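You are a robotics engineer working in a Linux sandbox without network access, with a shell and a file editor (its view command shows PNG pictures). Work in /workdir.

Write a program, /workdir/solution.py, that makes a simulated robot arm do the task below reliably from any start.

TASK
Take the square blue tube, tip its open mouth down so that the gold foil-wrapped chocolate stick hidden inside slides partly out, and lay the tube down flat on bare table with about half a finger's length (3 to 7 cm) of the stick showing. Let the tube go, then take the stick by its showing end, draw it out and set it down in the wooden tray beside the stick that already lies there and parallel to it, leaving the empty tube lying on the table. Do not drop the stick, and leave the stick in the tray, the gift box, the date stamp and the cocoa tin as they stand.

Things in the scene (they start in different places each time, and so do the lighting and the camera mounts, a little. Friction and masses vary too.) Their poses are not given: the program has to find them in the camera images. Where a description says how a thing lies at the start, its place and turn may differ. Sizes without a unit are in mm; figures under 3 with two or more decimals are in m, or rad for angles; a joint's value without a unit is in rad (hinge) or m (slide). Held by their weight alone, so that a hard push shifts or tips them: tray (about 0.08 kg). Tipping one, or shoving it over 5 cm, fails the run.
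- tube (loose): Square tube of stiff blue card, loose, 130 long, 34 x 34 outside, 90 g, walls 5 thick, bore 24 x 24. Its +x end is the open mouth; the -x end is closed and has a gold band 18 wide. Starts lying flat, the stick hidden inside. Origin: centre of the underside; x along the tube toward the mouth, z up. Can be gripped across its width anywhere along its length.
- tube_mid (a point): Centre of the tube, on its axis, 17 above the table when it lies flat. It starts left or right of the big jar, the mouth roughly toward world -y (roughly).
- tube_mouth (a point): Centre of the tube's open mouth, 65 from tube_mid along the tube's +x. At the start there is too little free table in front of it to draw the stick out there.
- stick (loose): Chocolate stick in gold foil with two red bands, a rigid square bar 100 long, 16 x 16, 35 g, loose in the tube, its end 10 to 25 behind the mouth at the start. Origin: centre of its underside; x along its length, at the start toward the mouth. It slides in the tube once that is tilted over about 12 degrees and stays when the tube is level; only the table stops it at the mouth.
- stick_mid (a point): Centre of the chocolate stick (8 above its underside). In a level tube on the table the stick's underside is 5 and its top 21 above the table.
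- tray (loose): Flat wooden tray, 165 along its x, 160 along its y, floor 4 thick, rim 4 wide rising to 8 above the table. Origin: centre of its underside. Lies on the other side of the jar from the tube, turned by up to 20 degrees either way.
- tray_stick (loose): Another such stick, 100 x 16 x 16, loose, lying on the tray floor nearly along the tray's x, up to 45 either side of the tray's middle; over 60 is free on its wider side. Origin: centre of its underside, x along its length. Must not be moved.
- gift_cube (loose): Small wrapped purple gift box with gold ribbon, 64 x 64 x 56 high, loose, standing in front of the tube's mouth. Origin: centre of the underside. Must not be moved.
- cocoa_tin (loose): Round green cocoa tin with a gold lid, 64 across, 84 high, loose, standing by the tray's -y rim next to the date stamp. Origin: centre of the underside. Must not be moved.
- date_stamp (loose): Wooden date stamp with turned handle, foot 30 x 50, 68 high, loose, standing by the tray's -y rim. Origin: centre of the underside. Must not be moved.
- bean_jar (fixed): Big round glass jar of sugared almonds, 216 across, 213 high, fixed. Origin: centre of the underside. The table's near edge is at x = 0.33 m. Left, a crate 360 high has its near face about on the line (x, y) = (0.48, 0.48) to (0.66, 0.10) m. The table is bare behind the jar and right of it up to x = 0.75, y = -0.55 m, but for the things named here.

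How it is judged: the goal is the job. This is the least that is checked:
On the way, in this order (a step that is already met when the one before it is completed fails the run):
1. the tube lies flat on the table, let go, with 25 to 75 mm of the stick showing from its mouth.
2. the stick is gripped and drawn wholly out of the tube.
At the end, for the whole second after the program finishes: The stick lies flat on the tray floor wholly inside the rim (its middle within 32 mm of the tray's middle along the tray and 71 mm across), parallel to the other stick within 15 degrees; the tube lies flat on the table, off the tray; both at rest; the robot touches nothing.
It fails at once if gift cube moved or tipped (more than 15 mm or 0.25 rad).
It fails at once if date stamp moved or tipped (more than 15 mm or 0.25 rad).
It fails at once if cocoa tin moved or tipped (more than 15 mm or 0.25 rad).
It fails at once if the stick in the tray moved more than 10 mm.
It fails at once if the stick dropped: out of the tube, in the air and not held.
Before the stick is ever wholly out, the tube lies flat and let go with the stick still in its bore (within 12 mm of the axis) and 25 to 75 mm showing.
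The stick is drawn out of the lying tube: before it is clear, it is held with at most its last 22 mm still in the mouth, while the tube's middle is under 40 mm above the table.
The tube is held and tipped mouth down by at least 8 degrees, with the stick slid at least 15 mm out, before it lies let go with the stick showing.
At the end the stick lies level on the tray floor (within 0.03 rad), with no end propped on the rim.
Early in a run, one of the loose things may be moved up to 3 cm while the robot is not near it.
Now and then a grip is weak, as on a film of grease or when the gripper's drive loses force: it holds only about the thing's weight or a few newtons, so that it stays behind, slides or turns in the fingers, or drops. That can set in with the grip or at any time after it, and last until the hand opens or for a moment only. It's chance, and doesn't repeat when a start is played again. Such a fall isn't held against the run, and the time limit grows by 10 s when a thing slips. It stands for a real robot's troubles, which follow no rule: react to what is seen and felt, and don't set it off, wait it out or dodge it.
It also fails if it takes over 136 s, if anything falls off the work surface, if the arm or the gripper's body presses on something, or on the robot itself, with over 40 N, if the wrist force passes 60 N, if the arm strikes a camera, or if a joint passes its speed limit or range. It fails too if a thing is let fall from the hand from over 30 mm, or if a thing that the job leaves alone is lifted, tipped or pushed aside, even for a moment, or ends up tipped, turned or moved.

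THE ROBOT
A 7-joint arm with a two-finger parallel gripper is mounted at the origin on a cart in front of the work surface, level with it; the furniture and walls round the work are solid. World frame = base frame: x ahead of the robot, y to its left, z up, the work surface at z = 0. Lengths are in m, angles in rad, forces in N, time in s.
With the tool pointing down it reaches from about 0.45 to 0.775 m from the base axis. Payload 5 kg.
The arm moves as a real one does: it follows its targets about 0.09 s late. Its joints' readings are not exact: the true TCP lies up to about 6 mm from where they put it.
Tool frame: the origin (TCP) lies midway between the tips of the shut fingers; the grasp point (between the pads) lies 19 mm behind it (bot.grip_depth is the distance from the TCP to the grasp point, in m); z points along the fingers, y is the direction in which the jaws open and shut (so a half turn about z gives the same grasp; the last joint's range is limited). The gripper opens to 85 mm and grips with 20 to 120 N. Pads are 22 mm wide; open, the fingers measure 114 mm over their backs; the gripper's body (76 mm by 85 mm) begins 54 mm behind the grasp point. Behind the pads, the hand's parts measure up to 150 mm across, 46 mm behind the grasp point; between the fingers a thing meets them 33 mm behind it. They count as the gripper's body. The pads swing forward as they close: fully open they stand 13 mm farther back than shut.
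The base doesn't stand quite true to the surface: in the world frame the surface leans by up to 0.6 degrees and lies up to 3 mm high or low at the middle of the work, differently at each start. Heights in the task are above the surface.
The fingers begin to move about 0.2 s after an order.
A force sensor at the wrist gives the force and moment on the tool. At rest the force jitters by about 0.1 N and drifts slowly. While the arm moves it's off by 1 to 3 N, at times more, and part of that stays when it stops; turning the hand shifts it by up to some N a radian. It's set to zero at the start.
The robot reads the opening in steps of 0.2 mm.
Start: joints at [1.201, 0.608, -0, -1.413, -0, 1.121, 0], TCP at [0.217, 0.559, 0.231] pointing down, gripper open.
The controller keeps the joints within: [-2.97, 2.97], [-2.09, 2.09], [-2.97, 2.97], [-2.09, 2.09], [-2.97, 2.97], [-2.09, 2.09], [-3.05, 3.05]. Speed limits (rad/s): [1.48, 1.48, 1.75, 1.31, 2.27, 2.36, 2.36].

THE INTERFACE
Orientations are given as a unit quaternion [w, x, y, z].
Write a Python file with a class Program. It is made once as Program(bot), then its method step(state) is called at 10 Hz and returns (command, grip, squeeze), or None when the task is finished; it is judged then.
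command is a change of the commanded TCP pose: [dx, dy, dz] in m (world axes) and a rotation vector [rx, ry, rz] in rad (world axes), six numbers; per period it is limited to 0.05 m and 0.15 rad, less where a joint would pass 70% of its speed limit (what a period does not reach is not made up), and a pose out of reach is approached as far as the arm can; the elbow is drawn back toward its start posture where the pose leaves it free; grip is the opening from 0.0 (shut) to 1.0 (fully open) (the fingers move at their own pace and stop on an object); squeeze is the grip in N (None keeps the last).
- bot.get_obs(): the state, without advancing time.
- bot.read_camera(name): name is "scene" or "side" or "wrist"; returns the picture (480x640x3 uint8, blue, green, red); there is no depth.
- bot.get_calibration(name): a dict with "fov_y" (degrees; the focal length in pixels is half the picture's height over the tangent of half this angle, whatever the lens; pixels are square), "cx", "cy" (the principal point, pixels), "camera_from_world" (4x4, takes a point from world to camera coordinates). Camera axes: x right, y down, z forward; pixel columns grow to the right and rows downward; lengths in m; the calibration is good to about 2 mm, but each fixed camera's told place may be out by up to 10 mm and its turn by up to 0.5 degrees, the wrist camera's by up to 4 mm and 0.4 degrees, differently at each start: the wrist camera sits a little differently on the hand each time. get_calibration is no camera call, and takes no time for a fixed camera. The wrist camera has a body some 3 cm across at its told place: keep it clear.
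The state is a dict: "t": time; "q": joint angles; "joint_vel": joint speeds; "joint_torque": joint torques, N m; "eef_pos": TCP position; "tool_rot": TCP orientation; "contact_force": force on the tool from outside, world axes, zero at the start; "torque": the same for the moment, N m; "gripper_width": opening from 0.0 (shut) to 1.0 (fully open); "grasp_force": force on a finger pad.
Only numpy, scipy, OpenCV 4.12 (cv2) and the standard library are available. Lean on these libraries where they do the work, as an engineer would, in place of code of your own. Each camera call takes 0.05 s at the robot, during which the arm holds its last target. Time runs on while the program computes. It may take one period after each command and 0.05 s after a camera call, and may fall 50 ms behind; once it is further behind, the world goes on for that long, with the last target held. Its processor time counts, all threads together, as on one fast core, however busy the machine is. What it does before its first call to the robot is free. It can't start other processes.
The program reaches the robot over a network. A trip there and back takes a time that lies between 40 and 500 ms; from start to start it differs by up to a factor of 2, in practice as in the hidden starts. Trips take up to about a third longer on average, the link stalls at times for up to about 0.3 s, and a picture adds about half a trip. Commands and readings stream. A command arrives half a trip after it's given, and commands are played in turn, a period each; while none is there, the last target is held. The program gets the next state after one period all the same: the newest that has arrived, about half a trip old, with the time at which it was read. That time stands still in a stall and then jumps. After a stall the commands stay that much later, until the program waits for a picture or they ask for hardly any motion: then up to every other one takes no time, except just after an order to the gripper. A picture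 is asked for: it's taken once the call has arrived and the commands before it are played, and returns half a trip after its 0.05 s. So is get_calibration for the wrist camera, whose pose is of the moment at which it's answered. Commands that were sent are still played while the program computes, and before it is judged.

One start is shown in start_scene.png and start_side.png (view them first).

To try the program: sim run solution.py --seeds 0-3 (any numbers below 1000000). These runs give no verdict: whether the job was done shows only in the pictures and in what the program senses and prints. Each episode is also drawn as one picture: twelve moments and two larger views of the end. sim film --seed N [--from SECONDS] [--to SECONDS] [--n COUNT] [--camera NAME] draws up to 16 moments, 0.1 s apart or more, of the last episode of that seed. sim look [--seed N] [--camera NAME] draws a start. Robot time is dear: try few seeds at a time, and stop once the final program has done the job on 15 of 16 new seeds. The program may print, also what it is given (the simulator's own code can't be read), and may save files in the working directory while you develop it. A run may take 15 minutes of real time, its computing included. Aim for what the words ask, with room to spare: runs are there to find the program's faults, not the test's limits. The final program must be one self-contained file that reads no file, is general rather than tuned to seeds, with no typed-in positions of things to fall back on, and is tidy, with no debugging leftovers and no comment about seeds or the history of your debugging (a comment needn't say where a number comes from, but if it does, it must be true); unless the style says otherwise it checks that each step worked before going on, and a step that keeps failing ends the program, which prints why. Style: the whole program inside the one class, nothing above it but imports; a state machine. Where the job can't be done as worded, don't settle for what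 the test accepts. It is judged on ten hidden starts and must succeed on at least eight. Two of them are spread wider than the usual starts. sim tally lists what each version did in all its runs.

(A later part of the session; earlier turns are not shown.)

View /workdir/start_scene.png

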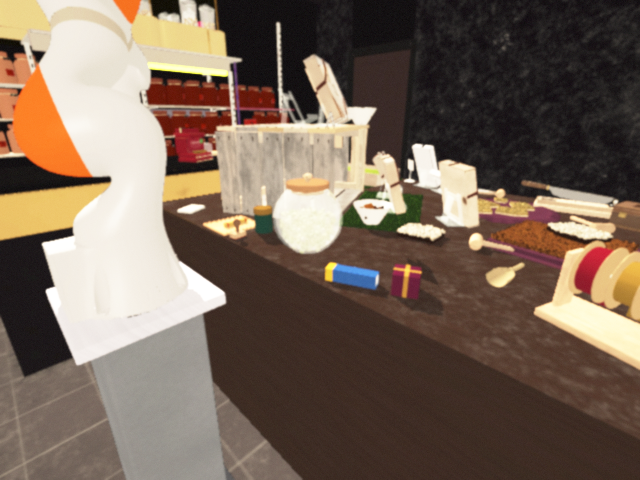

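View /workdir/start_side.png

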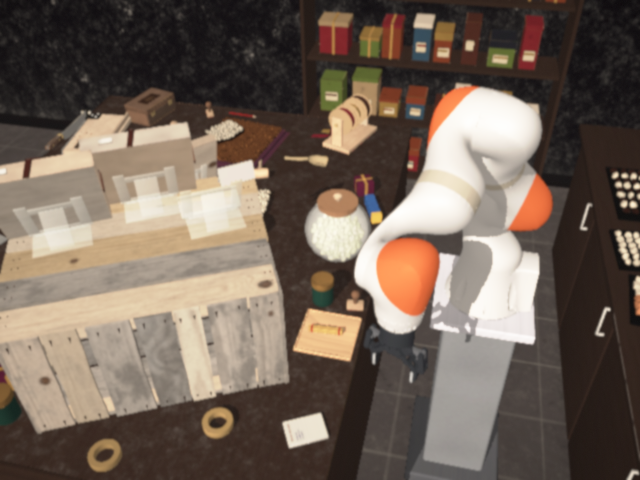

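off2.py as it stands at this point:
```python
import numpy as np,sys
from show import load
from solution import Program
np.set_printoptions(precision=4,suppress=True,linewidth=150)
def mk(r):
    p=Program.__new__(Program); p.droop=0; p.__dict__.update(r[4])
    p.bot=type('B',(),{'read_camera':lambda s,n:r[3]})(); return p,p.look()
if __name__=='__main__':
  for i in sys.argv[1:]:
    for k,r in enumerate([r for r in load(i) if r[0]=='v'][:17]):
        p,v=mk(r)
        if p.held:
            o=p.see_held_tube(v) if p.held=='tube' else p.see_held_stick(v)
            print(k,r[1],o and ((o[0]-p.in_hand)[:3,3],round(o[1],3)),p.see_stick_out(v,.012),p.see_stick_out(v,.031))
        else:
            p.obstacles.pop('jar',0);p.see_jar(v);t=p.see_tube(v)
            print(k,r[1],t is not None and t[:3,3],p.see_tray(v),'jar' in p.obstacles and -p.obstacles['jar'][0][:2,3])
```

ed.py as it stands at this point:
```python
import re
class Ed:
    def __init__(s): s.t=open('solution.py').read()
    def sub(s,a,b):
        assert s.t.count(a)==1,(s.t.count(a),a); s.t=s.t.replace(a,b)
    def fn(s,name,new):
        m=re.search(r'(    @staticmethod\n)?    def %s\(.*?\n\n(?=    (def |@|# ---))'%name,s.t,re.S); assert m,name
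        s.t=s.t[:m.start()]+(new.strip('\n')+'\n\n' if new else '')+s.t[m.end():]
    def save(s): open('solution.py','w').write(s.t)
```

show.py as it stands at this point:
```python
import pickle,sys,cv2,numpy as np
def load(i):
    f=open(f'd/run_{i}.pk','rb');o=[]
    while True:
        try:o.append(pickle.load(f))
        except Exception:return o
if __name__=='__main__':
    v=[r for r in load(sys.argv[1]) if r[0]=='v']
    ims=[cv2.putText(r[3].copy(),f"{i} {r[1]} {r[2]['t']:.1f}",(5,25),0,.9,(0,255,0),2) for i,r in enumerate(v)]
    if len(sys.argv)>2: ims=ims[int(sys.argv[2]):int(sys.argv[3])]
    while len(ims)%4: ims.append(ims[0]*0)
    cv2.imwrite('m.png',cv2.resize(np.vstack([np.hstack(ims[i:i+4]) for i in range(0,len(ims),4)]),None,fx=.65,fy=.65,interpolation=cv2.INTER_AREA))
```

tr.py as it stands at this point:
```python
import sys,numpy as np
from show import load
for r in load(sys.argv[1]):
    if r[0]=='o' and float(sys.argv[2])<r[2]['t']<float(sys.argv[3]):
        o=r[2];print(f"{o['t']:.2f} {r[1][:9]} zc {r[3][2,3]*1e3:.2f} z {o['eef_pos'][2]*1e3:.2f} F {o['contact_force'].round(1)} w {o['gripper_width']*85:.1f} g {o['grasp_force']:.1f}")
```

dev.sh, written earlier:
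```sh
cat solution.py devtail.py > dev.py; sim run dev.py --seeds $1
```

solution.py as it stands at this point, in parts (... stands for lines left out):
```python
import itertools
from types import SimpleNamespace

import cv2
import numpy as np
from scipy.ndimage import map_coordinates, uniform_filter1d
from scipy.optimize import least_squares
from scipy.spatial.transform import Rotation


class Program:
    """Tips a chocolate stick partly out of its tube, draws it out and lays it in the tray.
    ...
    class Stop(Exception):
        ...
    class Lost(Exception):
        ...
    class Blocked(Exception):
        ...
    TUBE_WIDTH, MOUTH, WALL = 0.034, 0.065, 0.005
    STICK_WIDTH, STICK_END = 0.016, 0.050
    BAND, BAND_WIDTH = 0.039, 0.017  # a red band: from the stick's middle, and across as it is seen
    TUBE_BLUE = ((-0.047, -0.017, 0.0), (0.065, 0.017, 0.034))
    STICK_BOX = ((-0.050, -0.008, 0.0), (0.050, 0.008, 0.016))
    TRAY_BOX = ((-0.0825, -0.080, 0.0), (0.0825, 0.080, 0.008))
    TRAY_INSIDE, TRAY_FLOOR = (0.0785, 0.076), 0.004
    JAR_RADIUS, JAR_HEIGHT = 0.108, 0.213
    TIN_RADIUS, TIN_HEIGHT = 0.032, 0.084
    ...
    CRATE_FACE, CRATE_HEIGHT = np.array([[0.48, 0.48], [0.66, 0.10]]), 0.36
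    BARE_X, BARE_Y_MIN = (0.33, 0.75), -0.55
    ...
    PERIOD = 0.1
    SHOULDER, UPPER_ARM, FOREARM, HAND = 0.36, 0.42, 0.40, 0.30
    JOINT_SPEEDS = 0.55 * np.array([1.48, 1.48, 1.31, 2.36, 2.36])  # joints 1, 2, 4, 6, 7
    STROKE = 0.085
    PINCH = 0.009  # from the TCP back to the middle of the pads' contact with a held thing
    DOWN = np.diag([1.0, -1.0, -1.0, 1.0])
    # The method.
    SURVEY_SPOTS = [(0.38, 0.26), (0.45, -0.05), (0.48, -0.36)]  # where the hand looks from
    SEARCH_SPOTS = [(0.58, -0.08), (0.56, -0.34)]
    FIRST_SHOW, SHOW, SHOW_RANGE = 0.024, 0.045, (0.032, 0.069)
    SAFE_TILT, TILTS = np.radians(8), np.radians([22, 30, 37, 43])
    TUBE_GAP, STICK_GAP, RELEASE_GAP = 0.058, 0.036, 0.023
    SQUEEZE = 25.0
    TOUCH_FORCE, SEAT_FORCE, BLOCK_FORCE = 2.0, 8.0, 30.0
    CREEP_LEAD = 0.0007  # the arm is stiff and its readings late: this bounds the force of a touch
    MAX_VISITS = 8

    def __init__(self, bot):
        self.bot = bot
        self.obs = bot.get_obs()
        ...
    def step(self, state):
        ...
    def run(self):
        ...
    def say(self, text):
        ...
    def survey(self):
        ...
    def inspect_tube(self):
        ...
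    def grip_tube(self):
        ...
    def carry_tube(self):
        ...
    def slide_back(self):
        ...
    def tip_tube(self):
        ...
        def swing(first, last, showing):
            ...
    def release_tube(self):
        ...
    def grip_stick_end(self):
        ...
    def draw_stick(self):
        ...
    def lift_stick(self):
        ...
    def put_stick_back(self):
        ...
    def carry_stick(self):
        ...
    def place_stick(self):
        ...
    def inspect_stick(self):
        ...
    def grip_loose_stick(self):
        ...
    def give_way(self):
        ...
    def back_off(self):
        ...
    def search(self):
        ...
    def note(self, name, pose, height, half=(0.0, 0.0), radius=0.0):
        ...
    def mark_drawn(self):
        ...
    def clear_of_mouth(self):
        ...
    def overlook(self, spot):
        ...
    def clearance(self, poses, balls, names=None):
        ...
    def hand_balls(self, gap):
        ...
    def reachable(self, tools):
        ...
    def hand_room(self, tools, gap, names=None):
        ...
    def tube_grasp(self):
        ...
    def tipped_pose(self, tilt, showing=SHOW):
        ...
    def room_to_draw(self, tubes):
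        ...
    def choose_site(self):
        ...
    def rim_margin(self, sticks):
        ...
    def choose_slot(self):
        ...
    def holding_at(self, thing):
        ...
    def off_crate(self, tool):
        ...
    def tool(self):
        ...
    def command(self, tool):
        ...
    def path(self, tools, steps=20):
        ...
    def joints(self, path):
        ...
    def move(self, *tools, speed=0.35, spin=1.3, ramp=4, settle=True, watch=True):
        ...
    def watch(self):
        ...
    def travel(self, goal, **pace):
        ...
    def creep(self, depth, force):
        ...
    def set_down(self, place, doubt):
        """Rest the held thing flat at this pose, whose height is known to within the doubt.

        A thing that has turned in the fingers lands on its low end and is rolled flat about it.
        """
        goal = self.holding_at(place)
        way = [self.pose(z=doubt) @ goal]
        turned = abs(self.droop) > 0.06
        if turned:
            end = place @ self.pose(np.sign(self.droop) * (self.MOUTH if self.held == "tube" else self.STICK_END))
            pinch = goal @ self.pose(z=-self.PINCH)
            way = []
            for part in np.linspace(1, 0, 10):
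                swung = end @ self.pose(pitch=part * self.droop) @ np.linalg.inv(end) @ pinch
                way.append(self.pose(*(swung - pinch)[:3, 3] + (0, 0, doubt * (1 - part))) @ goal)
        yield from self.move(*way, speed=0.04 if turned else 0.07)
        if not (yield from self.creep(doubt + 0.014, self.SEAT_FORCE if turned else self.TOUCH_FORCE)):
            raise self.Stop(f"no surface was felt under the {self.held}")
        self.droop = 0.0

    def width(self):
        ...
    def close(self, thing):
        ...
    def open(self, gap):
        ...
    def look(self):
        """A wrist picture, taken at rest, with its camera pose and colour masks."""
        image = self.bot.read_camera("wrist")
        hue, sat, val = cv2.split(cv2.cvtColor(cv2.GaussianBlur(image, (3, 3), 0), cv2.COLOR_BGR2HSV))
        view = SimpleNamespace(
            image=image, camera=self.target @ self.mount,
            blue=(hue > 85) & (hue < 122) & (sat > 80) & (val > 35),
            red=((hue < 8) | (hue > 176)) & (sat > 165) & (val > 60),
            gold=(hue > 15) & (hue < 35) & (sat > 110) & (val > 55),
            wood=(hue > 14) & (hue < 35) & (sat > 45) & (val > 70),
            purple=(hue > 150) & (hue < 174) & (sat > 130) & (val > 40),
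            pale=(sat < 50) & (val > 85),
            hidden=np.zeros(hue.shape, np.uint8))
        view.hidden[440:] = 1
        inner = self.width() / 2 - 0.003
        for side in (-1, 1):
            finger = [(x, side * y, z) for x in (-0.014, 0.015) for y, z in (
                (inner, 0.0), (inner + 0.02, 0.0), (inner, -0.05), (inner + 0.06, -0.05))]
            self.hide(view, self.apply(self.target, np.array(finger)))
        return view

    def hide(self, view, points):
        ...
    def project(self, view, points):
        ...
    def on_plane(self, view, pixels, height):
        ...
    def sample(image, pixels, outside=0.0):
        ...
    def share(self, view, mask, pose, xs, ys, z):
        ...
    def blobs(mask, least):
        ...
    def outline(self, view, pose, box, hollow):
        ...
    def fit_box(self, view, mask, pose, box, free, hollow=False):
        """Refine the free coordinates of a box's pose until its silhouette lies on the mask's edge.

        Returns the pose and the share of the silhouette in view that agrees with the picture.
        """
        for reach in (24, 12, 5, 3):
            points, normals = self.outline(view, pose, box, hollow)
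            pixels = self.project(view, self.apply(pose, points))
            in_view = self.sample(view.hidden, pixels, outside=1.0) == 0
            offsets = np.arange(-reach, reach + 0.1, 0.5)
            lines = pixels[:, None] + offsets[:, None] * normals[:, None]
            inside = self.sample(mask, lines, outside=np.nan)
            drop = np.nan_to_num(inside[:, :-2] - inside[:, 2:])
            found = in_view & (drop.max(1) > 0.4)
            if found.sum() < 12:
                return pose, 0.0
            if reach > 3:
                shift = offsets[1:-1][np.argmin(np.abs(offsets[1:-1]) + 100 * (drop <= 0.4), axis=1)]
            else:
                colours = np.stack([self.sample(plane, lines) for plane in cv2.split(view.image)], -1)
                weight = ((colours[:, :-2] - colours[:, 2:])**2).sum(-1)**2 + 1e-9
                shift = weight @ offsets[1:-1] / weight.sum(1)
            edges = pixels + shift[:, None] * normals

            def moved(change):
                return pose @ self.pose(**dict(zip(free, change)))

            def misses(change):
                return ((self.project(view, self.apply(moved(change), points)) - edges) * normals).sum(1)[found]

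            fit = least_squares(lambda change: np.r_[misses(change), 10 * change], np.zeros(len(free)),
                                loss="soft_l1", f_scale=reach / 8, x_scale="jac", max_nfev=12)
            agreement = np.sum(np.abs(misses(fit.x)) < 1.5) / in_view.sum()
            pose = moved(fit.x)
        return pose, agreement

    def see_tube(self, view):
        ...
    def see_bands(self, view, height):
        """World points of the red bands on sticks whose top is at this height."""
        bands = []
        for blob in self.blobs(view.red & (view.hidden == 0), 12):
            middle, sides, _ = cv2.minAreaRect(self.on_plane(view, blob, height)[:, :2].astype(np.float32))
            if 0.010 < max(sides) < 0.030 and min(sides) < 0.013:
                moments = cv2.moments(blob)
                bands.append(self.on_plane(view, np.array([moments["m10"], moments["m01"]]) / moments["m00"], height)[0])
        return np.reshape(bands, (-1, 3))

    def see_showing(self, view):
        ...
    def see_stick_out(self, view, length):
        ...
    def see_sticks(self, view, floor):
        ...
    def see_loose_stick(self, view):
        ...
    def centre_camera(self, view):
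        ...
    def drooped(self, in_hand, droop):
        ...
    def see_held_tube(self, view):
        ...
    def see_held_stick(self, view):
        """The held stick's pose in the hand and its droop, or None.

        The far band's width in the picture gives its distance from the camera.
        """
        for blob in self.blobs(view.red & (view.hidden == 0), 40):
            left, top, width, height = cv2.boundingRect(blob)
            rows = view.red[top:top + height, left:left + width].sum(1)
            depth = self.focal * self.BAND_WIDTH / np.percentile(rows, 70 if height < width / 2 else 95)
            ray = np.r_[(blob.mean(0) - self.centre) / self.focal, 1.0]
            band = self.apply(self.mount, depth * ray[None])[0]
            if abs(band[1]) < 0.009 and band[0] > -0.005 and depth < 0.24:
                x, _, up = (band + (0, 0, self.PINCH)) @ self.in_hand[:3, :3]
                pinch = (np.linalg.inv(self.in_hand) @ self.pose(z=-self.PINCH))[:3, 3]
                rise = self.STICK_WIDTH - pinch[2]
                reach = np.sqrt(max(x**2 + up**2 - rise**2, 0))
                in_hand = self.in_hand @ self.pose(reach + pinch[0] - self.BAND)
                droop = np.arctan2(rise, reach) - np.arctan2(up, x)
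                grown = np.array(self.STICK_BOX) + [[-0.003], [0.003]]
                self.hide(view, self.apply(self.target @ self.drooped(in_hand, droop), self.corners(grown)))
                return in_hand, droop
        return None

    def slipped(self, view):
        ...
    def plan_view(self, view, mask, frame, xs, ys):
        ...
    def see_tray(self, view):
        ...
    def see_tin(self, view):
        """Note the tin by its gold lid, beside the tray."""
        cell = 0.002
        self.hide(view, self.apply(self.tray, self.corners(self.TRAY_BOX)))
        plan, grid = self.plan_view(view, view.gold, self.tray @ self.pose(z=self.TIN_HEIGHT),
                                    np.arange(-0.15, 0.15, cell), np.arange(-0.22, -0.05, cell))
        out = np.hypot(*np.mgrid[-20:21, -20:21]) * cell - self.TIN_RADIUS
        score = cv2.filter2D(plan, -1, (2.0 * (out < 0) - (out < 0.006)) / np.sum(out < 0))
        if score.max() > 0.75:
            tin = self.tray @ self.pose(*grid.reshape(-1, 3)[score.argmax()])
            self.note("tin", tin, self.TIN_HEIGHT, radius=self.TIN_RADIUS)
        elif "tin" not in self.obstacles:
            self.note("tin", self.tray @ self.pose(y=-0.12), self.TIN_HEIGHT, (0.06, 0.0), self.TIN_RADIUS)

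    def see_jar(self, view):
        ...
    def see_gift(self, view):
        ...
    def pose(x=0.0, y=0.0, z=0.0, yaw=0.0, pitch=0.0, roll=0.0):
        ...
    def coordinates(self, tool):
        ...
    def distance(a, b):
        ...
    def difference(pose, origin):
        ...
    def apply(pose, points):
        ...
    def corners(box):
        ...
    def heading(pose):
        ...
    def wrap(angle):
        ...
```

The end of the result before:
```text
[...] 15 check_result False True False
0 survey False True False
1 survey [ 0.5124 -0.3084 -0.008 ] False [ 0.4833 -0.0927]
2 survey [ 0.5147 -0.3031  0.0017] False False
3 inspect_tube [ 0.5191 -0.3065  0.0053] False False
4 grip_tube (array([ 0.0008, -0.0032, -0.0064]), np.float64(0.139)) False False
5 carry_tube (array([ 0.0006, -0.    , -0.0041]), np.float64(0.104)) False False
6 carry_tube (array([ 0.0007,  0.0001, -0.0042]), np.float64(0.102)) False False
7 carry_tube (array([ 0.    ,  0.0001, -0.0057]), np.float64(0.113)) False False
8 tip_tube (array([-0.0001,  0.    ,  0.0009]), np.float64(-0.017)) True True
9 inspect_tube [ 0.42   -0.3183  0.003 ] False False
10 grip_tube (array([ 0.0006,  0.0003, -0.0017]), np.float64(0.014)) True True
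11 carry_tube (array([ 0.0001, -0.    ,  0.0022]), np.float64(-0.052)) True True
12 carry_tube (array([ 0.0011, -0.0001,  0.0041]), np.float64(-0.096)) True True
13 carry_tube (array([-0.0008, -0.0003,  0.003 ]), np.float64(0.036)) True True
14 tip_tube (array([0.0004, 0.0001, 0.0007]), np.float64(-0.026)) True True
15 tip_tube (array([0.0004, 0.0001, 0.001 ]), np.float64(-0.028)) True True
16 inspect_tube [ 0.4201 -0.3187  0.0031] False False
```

```bash
cd /workdir; cat > off3.py <<'E'
from off2 import *
import cv2
ims=[]
for i,ks in (('460060',(4,5,12)),('456314',(12,13,14))):
    V=[r for r in load(i) if r[0]=='v']
    for k in ks:
        p,v=mk(V[k]); im=v.image.copy()
        if p.held=='tube':
            o=p.see_held_tube(v); T=p.target@p.drooped(*o)
            pts,_=p.outline(v,T,p.TUBE_BLUE,True); m=v.blue
        else:
            o=p.see_held_stick(v);T=p.target@p.drooped(*o);pts,_=p.outline(v,T,p.STICK_BOX,False); m=v.red
            print(v.red[165:200,200:320].sum(1))
        im[cv2.morphologyEx(m.astype('u1'),cv2.MORPH_GRADIENT,np.ones((2,2)))>0]=(0,255,0)
        im[cv2.morphologyEx(v.hidden,cv2.MORPH_GRADIENT,np.ones((2,2)))>0]=(255,0,255)
        for q in p.project(v,p.apply(T,pts)): cv2.circle(im,tuple(q.round().astype(int)),1,(0,0,255),-1)
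        ims.append(cv2.resize(im[100:,100:400],None,fx=2,fy=2,interpolation=0))
cv2.imwrite('m.png',np.vstack([np.hstack(ims[:3]),np.hstack(ims[3:])]))
E
python3 off3.py
```

View /workdir/m.png

```text
[ 3  3  4  4  5  5  7 10 12 19 74 75 75 75 75 73 73 73 73 73 72 72 72 72 71 71 71 70 14  6  0  0  0  0  0]
[ 3  3  3  3  4  4  4  8 11 15 66 75 74 74 74 74 74 73 73 73 73 72 72 71 71 71 70 70 26  7  0  0  0  0  0]
[ 0  1  2  2  3  3  3  3  7 13 71 71 70 70 70 70 70 70 70 69 69 69 69 69 69 69 69 68 44  5  0  0  0  0  0]
```

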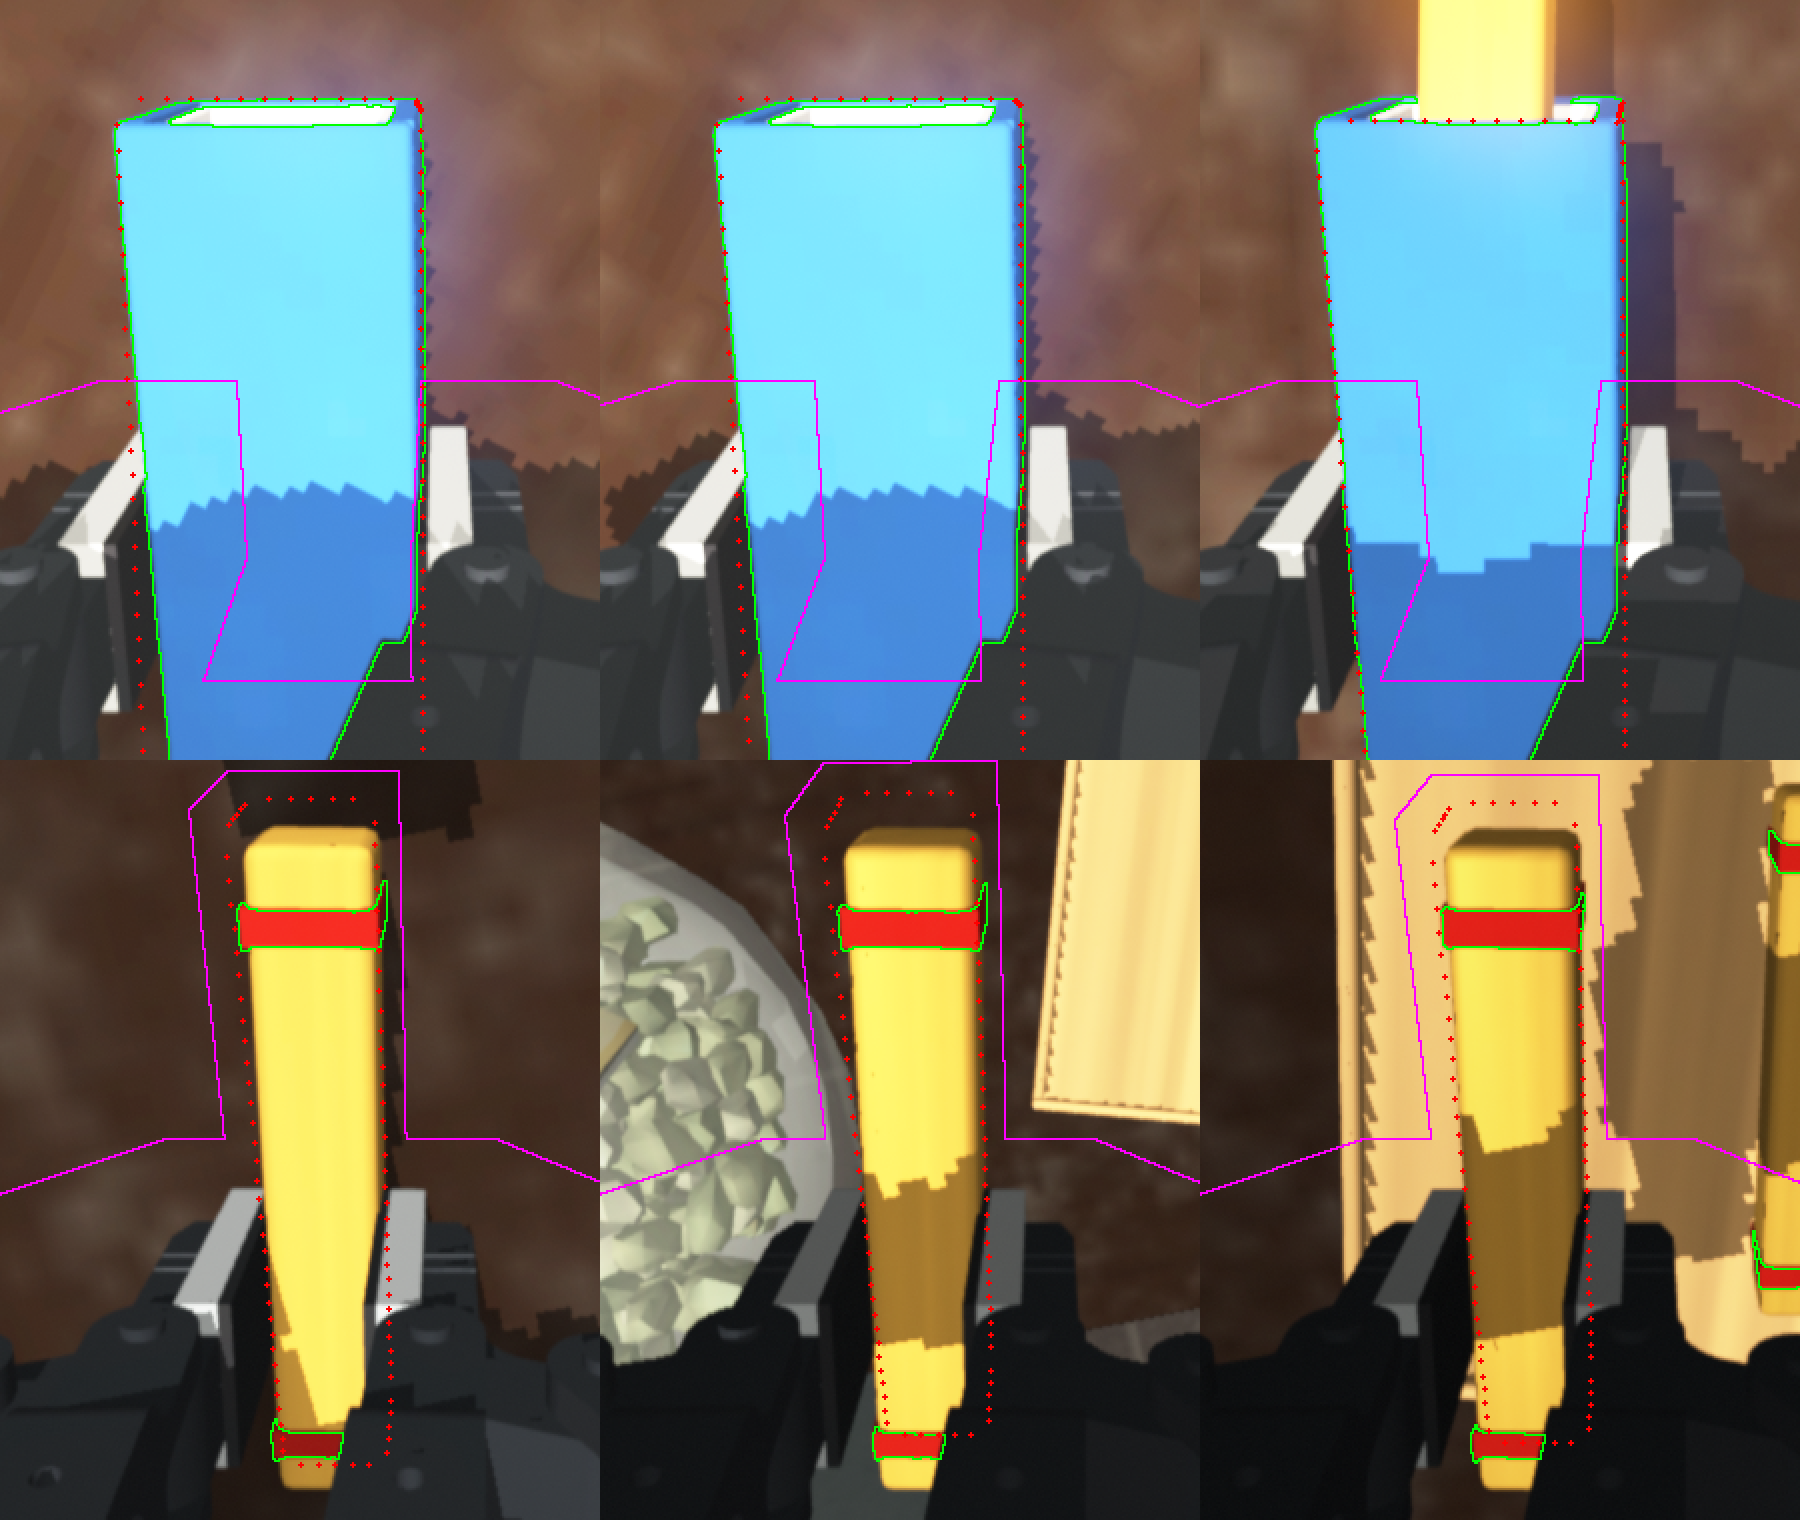

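```bash
cd /workdir; cat > e2.py <<'E'
from ed import Ed
e=Ed()
e.sub('''                shift = offsets[1:-1][np.argmin(np.abs(offsets[1:-1]) + 100 * (drop <= 0.4), axis=1)]''','''                # The nearest edge; on a hollow box the innermost, as its far lip shows beyond it.
                rank = offsets[1:-1] if hollow else np.abs(offsets[1:-1])
                shift = offsets[1:-1][np.argmin(rank + 100 * (drop <= 0.4), axis=1)]''')
e.sub('''        view.hidden[440:] = 1
''','''        if self.held == "tube":  # it stands proud of the pads; only the links behind them cover it
            view.hidden[385:] = 1
            return view
        view.hidden[440:] = 1
''')
e.sub('''            left, top, width, height = cv2.boundingRect(blob)
            rows = view.red[top:top + height, left:left + width].sum(1)
            depth = self.focal * self.BAND_WIDTH / np.percentile(rows, 70 if height < width / 2 else 95)
            ray = np.r_[(blob.mean(0) - self.centre) / self.focal, 1.0]
''','''            left, top, width, height = cv2.boundingRect(blob)
            redness = view.image[top:top + height, left:left + width] @ np.array([0.0, -1.0, 1.0])
            cover = (2.5 * redness / np.percentile(redness, 90) - 0.9).clip(0, 1)
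            rows = cover.sum(1)
            depth = self.focal * self.BAND_WIDTH / np.median(rows[rows > 0.8 * rows.max()])
            middle = np.add((left, top), center_of_mass(cover)[::-1])
            ray = np.r_[(middle - self.centre) / self.focal, 1.0]
''')
e.sub("import map_coordinates","import center_of_mass, map_coordinates")
e.sub("self.SEAT_FORCE if turned else self.TOUCH_FORCE","self.SEAT_FORCE")
e.sub("2.0, 8.0, 30.0","2.0, 6.0, 30.0")
e.save()
E
python3 e2.py; python3 off2.py 456314 460060 | grep array; python3 - <<'E'
from off2 import *
import cv2
from scipy.ndimage import center_of_mass
for i,k in (('456314',2),('456314',13),('456314',14),('456314',15),('460060',0)):
    p,v=mk([r for r in load(i) if r[0]=='v'][k]); 
    if k!=14:p.see_tray(v)
    z=p.tray[2,3]+.02;P=[]
    for b in p.blobs(v.red&(v.hidden==0),12):
        l,t,w,h=cv2.boundingRect(b); red=v.image[t:t+h,l:l+w]@np.array([0,-1.,1]);c=(2.5*red/np.percentile(red,90)-.9).clip(0,1);r=c.sum(1)
        q=p.on_plane(v,np.add((l,t),center_of_mass(c)[::-1]),z); d=p.apply(np.linalg.inv(v.camera),q)[0,2]
        P.append(q[0]);print(k,q[0],np.median(r[r>.8*r.max()])*d/p.focal)
    print([round(np.linalg.norm(a-b),4) for a in P for b in P if .07<np.linalg.norm(a-b)<.085])
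E
```

```text
4 grip_tube (array([-0.0008,  0.0001, -0.0001]), np.float64(0.024)) False False
5 carry_tube (array([-0.0012, -0.0001,  0.0007]), np.float64(-0.003)) False False
6 carry_tube (array([-0.0011, -0.0001,  0.0009]), np.float64(-0.007)) False False
7 carry_tube (array([-0.0011, -0.0001,  0.0007]), np.float64(0.014)) False False
8 tip_tube (array([-0.0009, -0.0001,  0.0005]), np.float64(-0.005)) False False
9 tip_tube (array([-0.0008, -0.0001,  0.0006]), np.float64(-0.005)) True True
10 tip_tube (array([-0.0008, -0.0001,  0.0006]), np.float64(-0.004)) True True
12 draw_stick (array([-0.0022, -0.    ,  0.    ]), np.float64(-0.11)) False False
13 carry_stick (array([ 0.0019,  0.    , -0.0002]), np.float64(-0.091)) False False
14 place_stick (array([ 0.0022,  0.    , -0.0002]), np.float64(-0.074)) True False
4 grip_tube (array([ 0.0005, -0.0034,  0.0007]), np.float64(-0.018)) False False
5 carry_tube (array([-0.0002, -0.0001,  0.0012]), np.float64(-0.027)) False False
6 carry_tube (array([-0.0002,  0.0001,  0.0009]), np.float64(-0.029)) False False
7 carry_tube (array([-0.0004,  0.0002, -0.0005]), np.float64(-0.019)) False False
8 tip_tube (array([-0.0001,  0.0001,  0.0008]), np.float64(-0.019)) True True
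10 grip_tube (array([ 0.0007,  0.0003, -0.0013]), np.float64(0.005)) True True
11 carry_tube (array([ 0.001 , -0.0002,  0.0068]), np.float64(-0.157)) True True
12 carry_tube (array([ 0.0011, -0.0002,  0.0047]), np.float64(-0.103)) True True
13 carry_tube (array([-0.0005, -0.0004,  0.0049]), np.float64(0.006)) True True
14 tip_tube (array([0.0005, 0.0001, 0.0014]), np.float64(-0.037)) True True
15 tip_tube (array([0.0004, 0.0001, 0.0015]), np.float64(-0.036)) True True
[]
13 [ 0.5149 -0.2182  0.0206] 0.047992898102979166
13 [ 0.319  -0.1611  0.0206] 0.019984436688098305
[]
14 [ 0.532  -0.3086  0.0206] 0.023036014877966835
14 [ 0.5317 -0.3624  0.0206] 0.01761993604724714
14 [ 0.4288 -0.2765  0.0206] 0.010333936494939695
[]
[]
[]
```

```bash
cd /workdir; cat > e3.py <<'E'
from ed import Ed
e=Ed()
e.fn('hide','''
    def covered(self, view, points):
        """The mask of the part of the picture within the points' hull."""
        hull = cv2.convexHull(self.project(view, points).astype(np.int32))
        return cv2.fillConvexPoly(np.zeros(view.hidden.shape, np.uint8), hull, 1) > 0
''')
e.sub("        self.hide(view, self.apply(self.tray, self.corners(self.TRAY_BOX)))\n","        lid = view.gold & ~self.covered(view, self.apply(self.tray, self.corners(self.TRAY_BOX)))\n")
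e.sub("self.plan_view(view, view.gold, self.tray","self.plan_view(view, lid, self.tray")
e.t=e.t.replace("self.hide(view,","view.hidden |= self.covered(view,").replace("(view.hidden == 0)","~view.hidden").replace("hidden=np.zeros(hue.shape, np.uint8)","hidden=np.zeros(hue.shape, bool)").replace("5:] = 1\n","5:] = True\n").replace("440:] = 1","440:] = True")
e.save()
E
python3 e3.py; python3 - <<'E'
from off2 import *
import cv2
from scipy.ndimage import center_of_mass
for i,k in (('456314',2),('456314',13),('456314',15),('460060',0)):
    p,v=mk([r for r in load(i) if r[0]=='v'][k]); p.see_tray(v)
    P=p.see_bands(v,p.tray[2,3]+.02)
    print(p.tray[:3,3],[round(np.linalg.norm(a-b),4) for a in P for b in P if .07<np.linalg.norm(a-b)<.085])
E
sh dev.sh 1-3
```

```text
[ 0.4919 -0.3451  0.0003] [np.float64(0.0798), np.float64(0.0798)]
[ 0.4904 -0.3454  0.0006] [np.float64(0.0799), np.float64(0.0799)]
[ 0.4912 -0.3459  0.0014] [np.float64(0.0802), np.float64(0.0802), np.float64(0.0802), np.float64(0.0802)]
[0.4445 0.2358 0.0017] [np.float64(0.08), np.float64(0.08)]
seed 1: stopped at 136.01 s: out of time (136.01 s, 0.42 s of it while the program computed)
  peaks (forces smoothed over 0.04 s; joint_speed as a share of its limit): {'wrist_N': 17.06, 'joint_speed': 0.53}
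  printed:
    id 460060
      0.1 > survey [ 0.22   0.553  0.234  1.176 -0.004  0.   ]
      6.6 > inspect_tube [ 0.481 -0.359  0.355 -0.024 -0.195  0.   ]
    [  8.9 s] the tube lies with 0 mm of the stick showing
      8.9 > grip_tube [ 0.532 -0.333  0.147 -1.057  0.     0.   ]
         {'tray': [0.444, 0.236], 'tin': [0.485, 0.093], 'jar': [0.481, -0.091], 'gift': [0.574, -0.427]} site [ 0.705  -0.18    0.0023 -1.7802] [0.046]
           held [0.2, 0.0, 0.4, -0.014] 25.0
      13.5 > carry_tube [ 0.523 -0.313  0.034 -1.056  0.     0.   ]
           held [0.4, 0.2, 0.0, -0.018] 25.0
           creep 4.5 of 4.8 in 3.3s
           held [0.3, 0.3, -0.3, -0.018] 26.3
      22.7 > tip_tube [ 0.703 -0.188  0.01  -1.78   0.007  0.   ]
           held [0.5, 0.2, 0.1, -0.017] 25.1
      32.4 > release_tube [ 0.708 -0.168  0.01  -1.78   0.     0.   ]
      33.5 > inspect_tube [ 0.708 -0.168  0.047 -1.78   0.     0.   ]
    [ 34.6 s] the tube lies with 52 mm of the stick showing
      34.6 > grip_stick_end [ 0.702 -0.194  0.15  -1.749  0.     0.   ]
      40.7 > draw_stick [ 0.692 -0.242  0.009  1.369  0.     0.   ]
           held [2.9, -0.0, 0.0, -0.257] 27.5
    [ 43.0 s] the grip on the stick gave: slid 3 mm, turned -15 degrees, 28 N
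      43.0 > put_stick_back [ 0.678 -0.309  0.01   1.369  0.     0.   ]
           creep 0.4 of 3.0 in 0.7s
      46.5 > inspect_stick [ 0.679 -0.308  0.056  1.369  0.     0.   ]
      47.9 > grip_loose_stick [ 0.678 -0.311  0.229  1.37   0.     0.   ]
           creep 4.0 of -10.0 in 2.8s
      54.7 > lift_stick [ 0.68  -0.29   0.007  1.38   0.     0.   ]
           held [3.1, 0.0, 0.0, -0.167] 25.3
    [ 55.6 s] the grip on the stick gave: slid 3 mm, turned -10 degrees, 25 N
      55.6 > put_stick_back [ 0.68  -0.291  0.029  1.38   0.     0.   ]
           creep 3.0 of 3.0 in 2.5s
      61.0 > inspect_stick [ 0.68  -0.294  0.053  1.38   0.     0.   ]
      62.5 > grip_loose_stick [ 0.676 -0.314  0.229  1.379  0.     0.   ]
           creep 4.0 of -10.0 in 2.9s
      69.3 > lift_stick [ 0.678 -0.293  0.007  1.375  0.     0.   ]
           held [3.8, 0.0, 0.0, -0.19] 25.3
    [ 70.3 s] the grip on the stick gave: slid 4 mm, turned -11 degrees, 25 N
      70.3 > put_stick_back [ 0.678 -0.294  0.029  1.375  0.     0.   ]
           creep 3.0 of 3.0 in 2.5s
      75.8 > inspect_stick [ 0.678 -0.297  0.053  1.375  0.     0.   ]
      77.1 > grip_loose_stick [ 0.674 -0.317  0.229  1.375  0.     0.   ]
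           creep 4.0 of -10.0 in 2.8s
      83.9 > lift_stick [ 0.676 -0.297  0.007  1.379  0.     0.   ]
           held [3.6, 0.0, 0.0, -0.184] 25.4
    [ 84.9 s] the grip on the stick gave: slid 4 mm, turned -11 degrees, 25 N
      84.9 > put_stick_back [ 0.676 -0.297  0.029  1.379  0.     0.   ]
           creep 2.9 of 3.0 in 2.4s
      90.4 > inspect_stick [ 0.675 -0.3    0.053  1.379  0.     0.   ]
      91.8 > grip_loose_stick [ 0.672 -0.32   0.229  1.38   0.     0.   ]
           creep 4.0 of -10.0 in 3.0s
      98.7 > lift_stick [ 0.674 -0.3    0.007  1.387  0.     0.   ]
           held [3.5, -0.0, 0.0, -0.18] 25.2
    [ 99.7 s] the grip on the stick gave: slid 4 mm, turned -10 degrees, 25 N
      99.7 > put_stick_back [ 0.674 -0.3    0.029  1.387  0.     0.   ]
           creep 2.9 of 3.0 in 2.5s
      105.3 > inspect_stick [ 0.673 -0.304  0.053  1.387  0.     0.   ]
      106.6 > grip_loose_stick [ 0.669 -0.324  0.229  1.387  0.     0.   ]
           creep 4.0 of -10.0 in 2.9s
      113.4 > lift_stick [ 0.672 -0.303  0.007  1.393  0.     0.   ]
           held [3.7, -0.0, 0.0, -0.189] 25.3
    [114.4 s] the grip on the stick gave: slid 4 mm, turned -11 degrees, 25 N
      114.4 > put_stick_back [ 0.672 -0.304  0.029  1.393  0.     0.   ]
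           creep 3.0 of 3.0 in 2.6s
      120.0 > inspect_stick [ 0.671 -0.307  0.053  1.393  0.     0.   ]
      121.3 > grip_loose_stick [ 0.667 -0.327  0.229  1.393  0.     0.   ]
           creep 4.0 of -10.0 in 2.9s
      128.0 > lift_stick [ 0.669 -0.307  0.007  1.405  0.     0.   ]
           held [4.0, -0.0, 0.0, -0.204] 25.2
    [129.0 s] the grip on the stick gave: slid 4 mm, turned -12 degrees, 25 N
      129.0 > put_stick_back [ 0.669 -0.307  0.029  1.405  0.     0.   ]
           creep 2.9 of 3.0 in 2.4s
      134.5 > inspect_stick [ 0.668 -0.311  0.053  1.405  0.     0.   ]
seed 2: ran (73.61 s, 0.17 s of it while the program computed)
  peaks (forces smoothed over 0.04 s; joint_speed as a share of its limit): {'wrist_N': 25.16, 'joint_speed': 0.6}
  printed:
    id 456314
      0.2 > survey [ 0.22   0.553  0.234  1.176 -0.004 -0.   ]
      7.1 > inspect_tube [ 0.48  -0.353  0.358 -0.019 -0.197 -0.   ]
    [ 11.2 s] the tube lies with 0 mm of the stick showing
      11.2 > grip_tube [ 0.461  0.258  0.144 -1.77   0.087  0.   ]
         {'gift': [0.438, 0.174], 'jar': [0.481, -0.095], 'tray': [0.492, -0.345], 'tin': [0.496, -0.492]} site [ 0.705  -0.14    0.0035 -1.7802] [0.0432]
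           held [-0.4, -0.0, -0.5, 0.021] 25.4
      16.4 > carry_tube [ 0.471  0.298  0.036 -1.769  0.087  0.   ]
           held [-0.5, 0.0, -0.5, 0.023] 25.3
           creep 8.3 of 7.0 in 7.1s
           held [-0.5, 0.1, -0.5, 0.019] 26.6
      31.0 > tip_tube [ 0.703 -0.149  0.011 -1.78   0.094  0.   ]
           held [-0.4, 0.0, -0.6, 0.021] 25.3
           held [-0.3, 0.0, -0.5, 0.019] 25.3
      44.3 > release_tube [ 0.708 -0.128  0.01  -1.78   0.087  0.   ]
      45.5 > inspect_tube [ 0.707 -0.131  0.047 -1.78   0.087  0.   ]
    [ 46.8 s] the tube lies with 44 mm of the stick showing
      46.8 > grip_stick_end [ 0.702 -0.154  0.149 -1.749  0.     0.   ]
      53.3 > draw_stick [ 0.69  -0.202  0.01   1.357  0.     0.   ]
           held [-2.3, 0.0, 0.0, -0.036] 28.0
      55.6 > lift_stick [ 0.674 -0.277  0.013  1.357  0.     0.   ]
           held [0.0, -0.0, 0.0, -0.038] 28.0
      57.3 > carry_stick [ 0.674 -0.277  0.045  1.357  0.     0.   ]
           held [-0.0, 0.0, 0.0, -0.038] 28.0
           slot [0.    0.048] other [ 0.0034 -0.0082] rim 0.0235 tray [ 0.4908 -0.345   0.    ] {'tin': 94, 'stamp': 66, 'tray_stick': 14, 'crate': 304}
      60.1 > place_stick [ 0.49  -0.273  0.234 -0.225  0.     0.   ]
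           held [-0.2, 0.0, 0.0, -0.014] 28.0
           creep 4.3 of 4.0 in 4.1s
      70.0 > inspect_stick [ 0.479 -0.302  0.055 -0.222  0.     0.   ]
    [ 71.5 s] done: the sticks lie 48 mm apart, 0.1 degrees from parallel, the new one 24 mm inside the rim
      71.5 > END [ 0.478 -0.302  0.239 -0.222  0.     0.   ]
seed 3: ran (88.58 s, 0.08 s of it while the program computed)
  peaks (forces smoothed over 0.04 s; joint_speed as a share of its limit): {'wrist_N': 29.93, 'joint_speed': 0.55}
  printed:
    id 445810
      0.2 > survey [ 0.22   0.553  0.234  1.176 -0.004  0.   ]
      7.9 > inspect_tube [ 0.481 -0.362  0.356 -0.029 -0.196  0.   ]
    [ 10.9 s] the tube lies with 0 mm of the stick showing
      10.9 > grip_tube [ 0.507 -0.451  0.146 -1.463  0.     0.   ]
         {'tray': [0.431, 0.214], 'tin': [0.454, 0.07], 'jar': [0.481, -0.095], 'gift': [0.525, -0.554]} site [ 0.63   -0.28   -0.0005 -1.7802] [0.0536]
           held [0.0, -0.0, 0.1, -0.002] 25.0
      16.9 > carry_tube [ 0.506 -0.429  0.031 -1.462  0.     0.   ]
           held [0.1, 0.0, 0.1, -0.002] 25.0
           creep 0.4 of 4.5 in 1.0s
           held [0.1, 0.1, -0.0, 0.001] 26.6
      23.5 > tip_tube [ 0.628 -0.288  0.01  -1.78   0.007  0.   ]
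           held [0.2, -0.0, 0.3, 0.001] 25.0
      34.4 > release_tube [ 0.633 -0.268  0.009 -1.78   0.     0.   ]
      35.7 > inspect_tube [ 0.633 -0.268  0.047 -1.78   0.     0.   ]
    [ 37.1 s] the tube lies with 56 mm of the stick showing
      37.1 > grip_stick_end [ 0.627 -0.294  0.151 -1.749  0.     0.   ]
      44.1 > draw_stick [ 0.617 -0.342  0.01   1.364  0.     0.   ]
           held [5.6, 0.0, 0.0, -0.218] 27.7
    [ 46.5 s] the grip on the stick gave: slid 6 mm, turned -12 degrees, 28 N
      46.5 > put_stick_back [ 0.603 -0.406  0.012  1.364  0.     0.   ]
           creep 1.0 of 3.0 in 1.6s
      51.3 > inspect_stick [ 0.603 -0.405  0.057  1.364  0.     0.   ]
      52.9 > search [ 0.601 -0.41   0.241  1.333 -0.005 -0.   ]
      55.6 > inspect_stick [ 0.524 -0.409  0.357  0.031 -0.195  0.   ]
      58.4 > grip_loose_stick [ 0.61  -0.362  0.23   1.37   0.     0.   ]
           creep 4.0 of -10.0 in 4.2s
      67.5 > lift_stick [ 0.605 -0.387  0.009  1.368  0.     0.   ]
           held [2.7, -0.0, 0.0, -0.125] 25.5
      68.7 > carry_stick [ 0.605 -0.387  0.041  1.368  0.     0.   ]
           held [-0.2, 0.0, 0.0, -0.121] 25.5
           slot [-0.    -0.044] other [0.0014 0.0206] rim 0.028 tray [0.4321 0.2131 0.0005] {'tin': 37, 'stamp': 14, 'tray_stick': 10, 'crate': 94}
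      73.9 > place_stick [ 0.428  0.307  0.235 -0.287  0.     0.   ]
           held [-0.0, 0.0, 0.0, -0.116] 25.5
           creep 3.2 of 4.0 in 3.6s
      84.5 > inspect_stick [ 0.423  0.191  0.057 -0.283  0.     0.   ]
    [ 86.2 s] done: the sticks lie 45 mm apart, 0.8 degrees from parallel, the new one 23 mm inside the rim
      86.2 > END [ 0.402  0.198  0.239 -0.283  0.     0.   ]
seed 1 drawn, picture: /workdir/pics/film_11_1.png
seed 2 drawn, picture: /workdir/pics/film_11_2.png
seed 3 drawn, picture: /workdir/pics/film_11_3.png
3 run
```

```bash
cd /workdir; python3 show.py 445810 7 19; cp m.png m2.png;python3 show.py 460060 7 11; python3 -c "
import cv2,numpy as np
cv2.imwrite('m.png',np.vstack([cv2.imread('m.png'),cv2.imread('m2.png')]))"; sim film --seed 3 --from 25.5 --to 34.5 --n 16 --camera wrist; python3 tr.py 445810 21.5 24; python3 tr.py 456314 29.5 32
```

View /workdir/m.png

```text
picture: /workdir/pics/part_0_3.png
21.59 carry_tub zc 18.86 z 40.15 F [-0.7 -0.3 -1.9] w 33.5 g 25.0
21.71 carry_tub zc 14.28 z 39.94 F [-0.2 -0.1 -1.2] w 33.5 g 25.0
21.81 carry_tub zc 11.23 z 38.45 F [-0.1 -0.3 -0.7] w 33.5 g 25.0
21.83 carry_tub zc 9.71 z 37.82 F [-0.5 -0.5 -0.7] w 33.5 g 25.0
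21.93 carry_tub zc 9.71 z 34.95 F [-0.4 -0.5 -0.5] w 33.5 g 25.0
22.05 carry_tub zc 9.71 z 29.49 F [ 0.2 -0.2 -1.8] w 33.5 g 25.0
22.18 carry_tub zc 9.71 z 22.84 F [-0.1 -0.7 -1.1] w 33.5 g 25.0
22.31 carry_tub zc 9.71 z 15.88 F [-0.5 -0.  -1.7] w 33.5 g 25.0
22.41 carry_tub zc 9.71 z 12.29 F [-0.6 -0.2 -1.8] w 33.5 g 25.0
22.51 carry_tub zc 9.52 z 10.22 F [-0.6 -0.3 -1.8] w 33.5 g 25.0
22.61 carry_tub zc 9.22 z 9.66 F [-0.6 -0.7 -1.1] w 33.5 g 25.0
22.69 carry_tub zc 8.96 z 9.66 F [-0.7 -0.5 -0.8] w 33.5 g 25.0
22.79 carry_tub zc 8.96 z 9.66 F [-0.6 -0.4 -0.7] w 33.5 g 25.0
22.92 carry_tub zc 8.96 z 9.66 F [-0.6 -0.4 -0.9] w 33.5 g 25.0
23.02 carry_tub zc 8.96 z 9.66 F [-0.4 -0.6 -1. ] w 33.5 g 25.0
23.11 carry_tub zc 8.87 z 9.57 F [-1.1 -0.7  0.1] w 33.5 g 25.1
23.11 carry_tub zc 8.87 z 9.57 F [-1.1 -0.7  0.1] w 33.5 g 25.1
23.20 carry_tub zc 8.71 z 9.41 F [-2.  -0.8  3.1] w 33.5 g 25.5
23.38 carry_tub zc 9.33 z 9.33 F [-5.3  0.9 12.1] w 33.5 g 26.6
23.48 tip_tube zc 9.78 z 9.33 F [-5.4  1.1 12.1] w 33.5 g 26.6
29.54 carry_tub zc 10.92 z 11.62 F [-0.4  0.2 -0.7] w 33.5 g 25.3
29.59 carry_tub zc 10.87 z 11.57 F [-0.3 -0.2 -0.4] w 33.5 g 25.3
29.73 carry_tub zc 10.71 z 11.41 F [-0.6 -0.1 -0.8] w 33.5 g 25.3
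29.82 carry_tub zc 10.61 z 11.31 F [-0.5 -0.  -0.5] w 33.5 g 25.3
29.91 carry_tub zc 10.49 z 11.19 F [-0.5 -0.2 -1. ] w 33.5 g 25.3
30.01 carry_tub zc 10.32 z 11.02 F [-0.6 -0.  -0.8] w 33.5 g 25.3
30.07 carry_tub zc 10.22 z 10.92 F [-0.5 -0.5 -1. ] w 33.5 g 25.3
30.21 carry_tub zc 10.10 z 10.80 F [-0.5 -0.1 -0.9] w 33.5 g 25.3
30.32 carry_tub zc 9.94 z 10.64 F [-0.2 -0.3 -0.7] w 33.5 g 25.3
30.43 carry_tub zc 9.83 z 10.53 F [-0.4 -0.  -0.6] w 33.5 g 25.3
30.53 carry_tub zc 9.69 z 10.39 F [-0.6 -0.  -1.1] w 33.5 g 25.3
30.63 carry_tub zc 9.54 z 10.24 F [-1.  -0.2 -1. ] w 33.5 g 25.3
30.63 carry_tub zc 9.54 z 10.24 F [-1.  -0.2 -1. ] w 33.5 g 25.3
30.63 carry_tub zc 9.54 z 10.24 F [-1.  -0.2 -1. ] w 33.5 g 25.3
30.91 carry_tub zc 10.14 z 10.14 F [-4.   0.2  7.3] w 33.5 g 26.4
31.00 tip_tube zc 10.59 z 10.13 F [-4.5  0.6  9.1] w 33.5 g 26.6
31.62 tip_tube zc 11.48 z 10.18 F [-2.2  0.2  2.3] w 33.5 g 25.7
31.74 tip_tube zc 12.81 z 10.18 F [-2.1  0.4  2.5] w 33.5 g 25.7
31.84 tip_tube zc 14.58 z 10.19 F [-2.3  0.1  2.1] w 33.5 g 25.7
31.96 tip_tube zc 16.35 z 10.25 F [-1.1  0.2 -0.2] w 33.5 g 25.5
```

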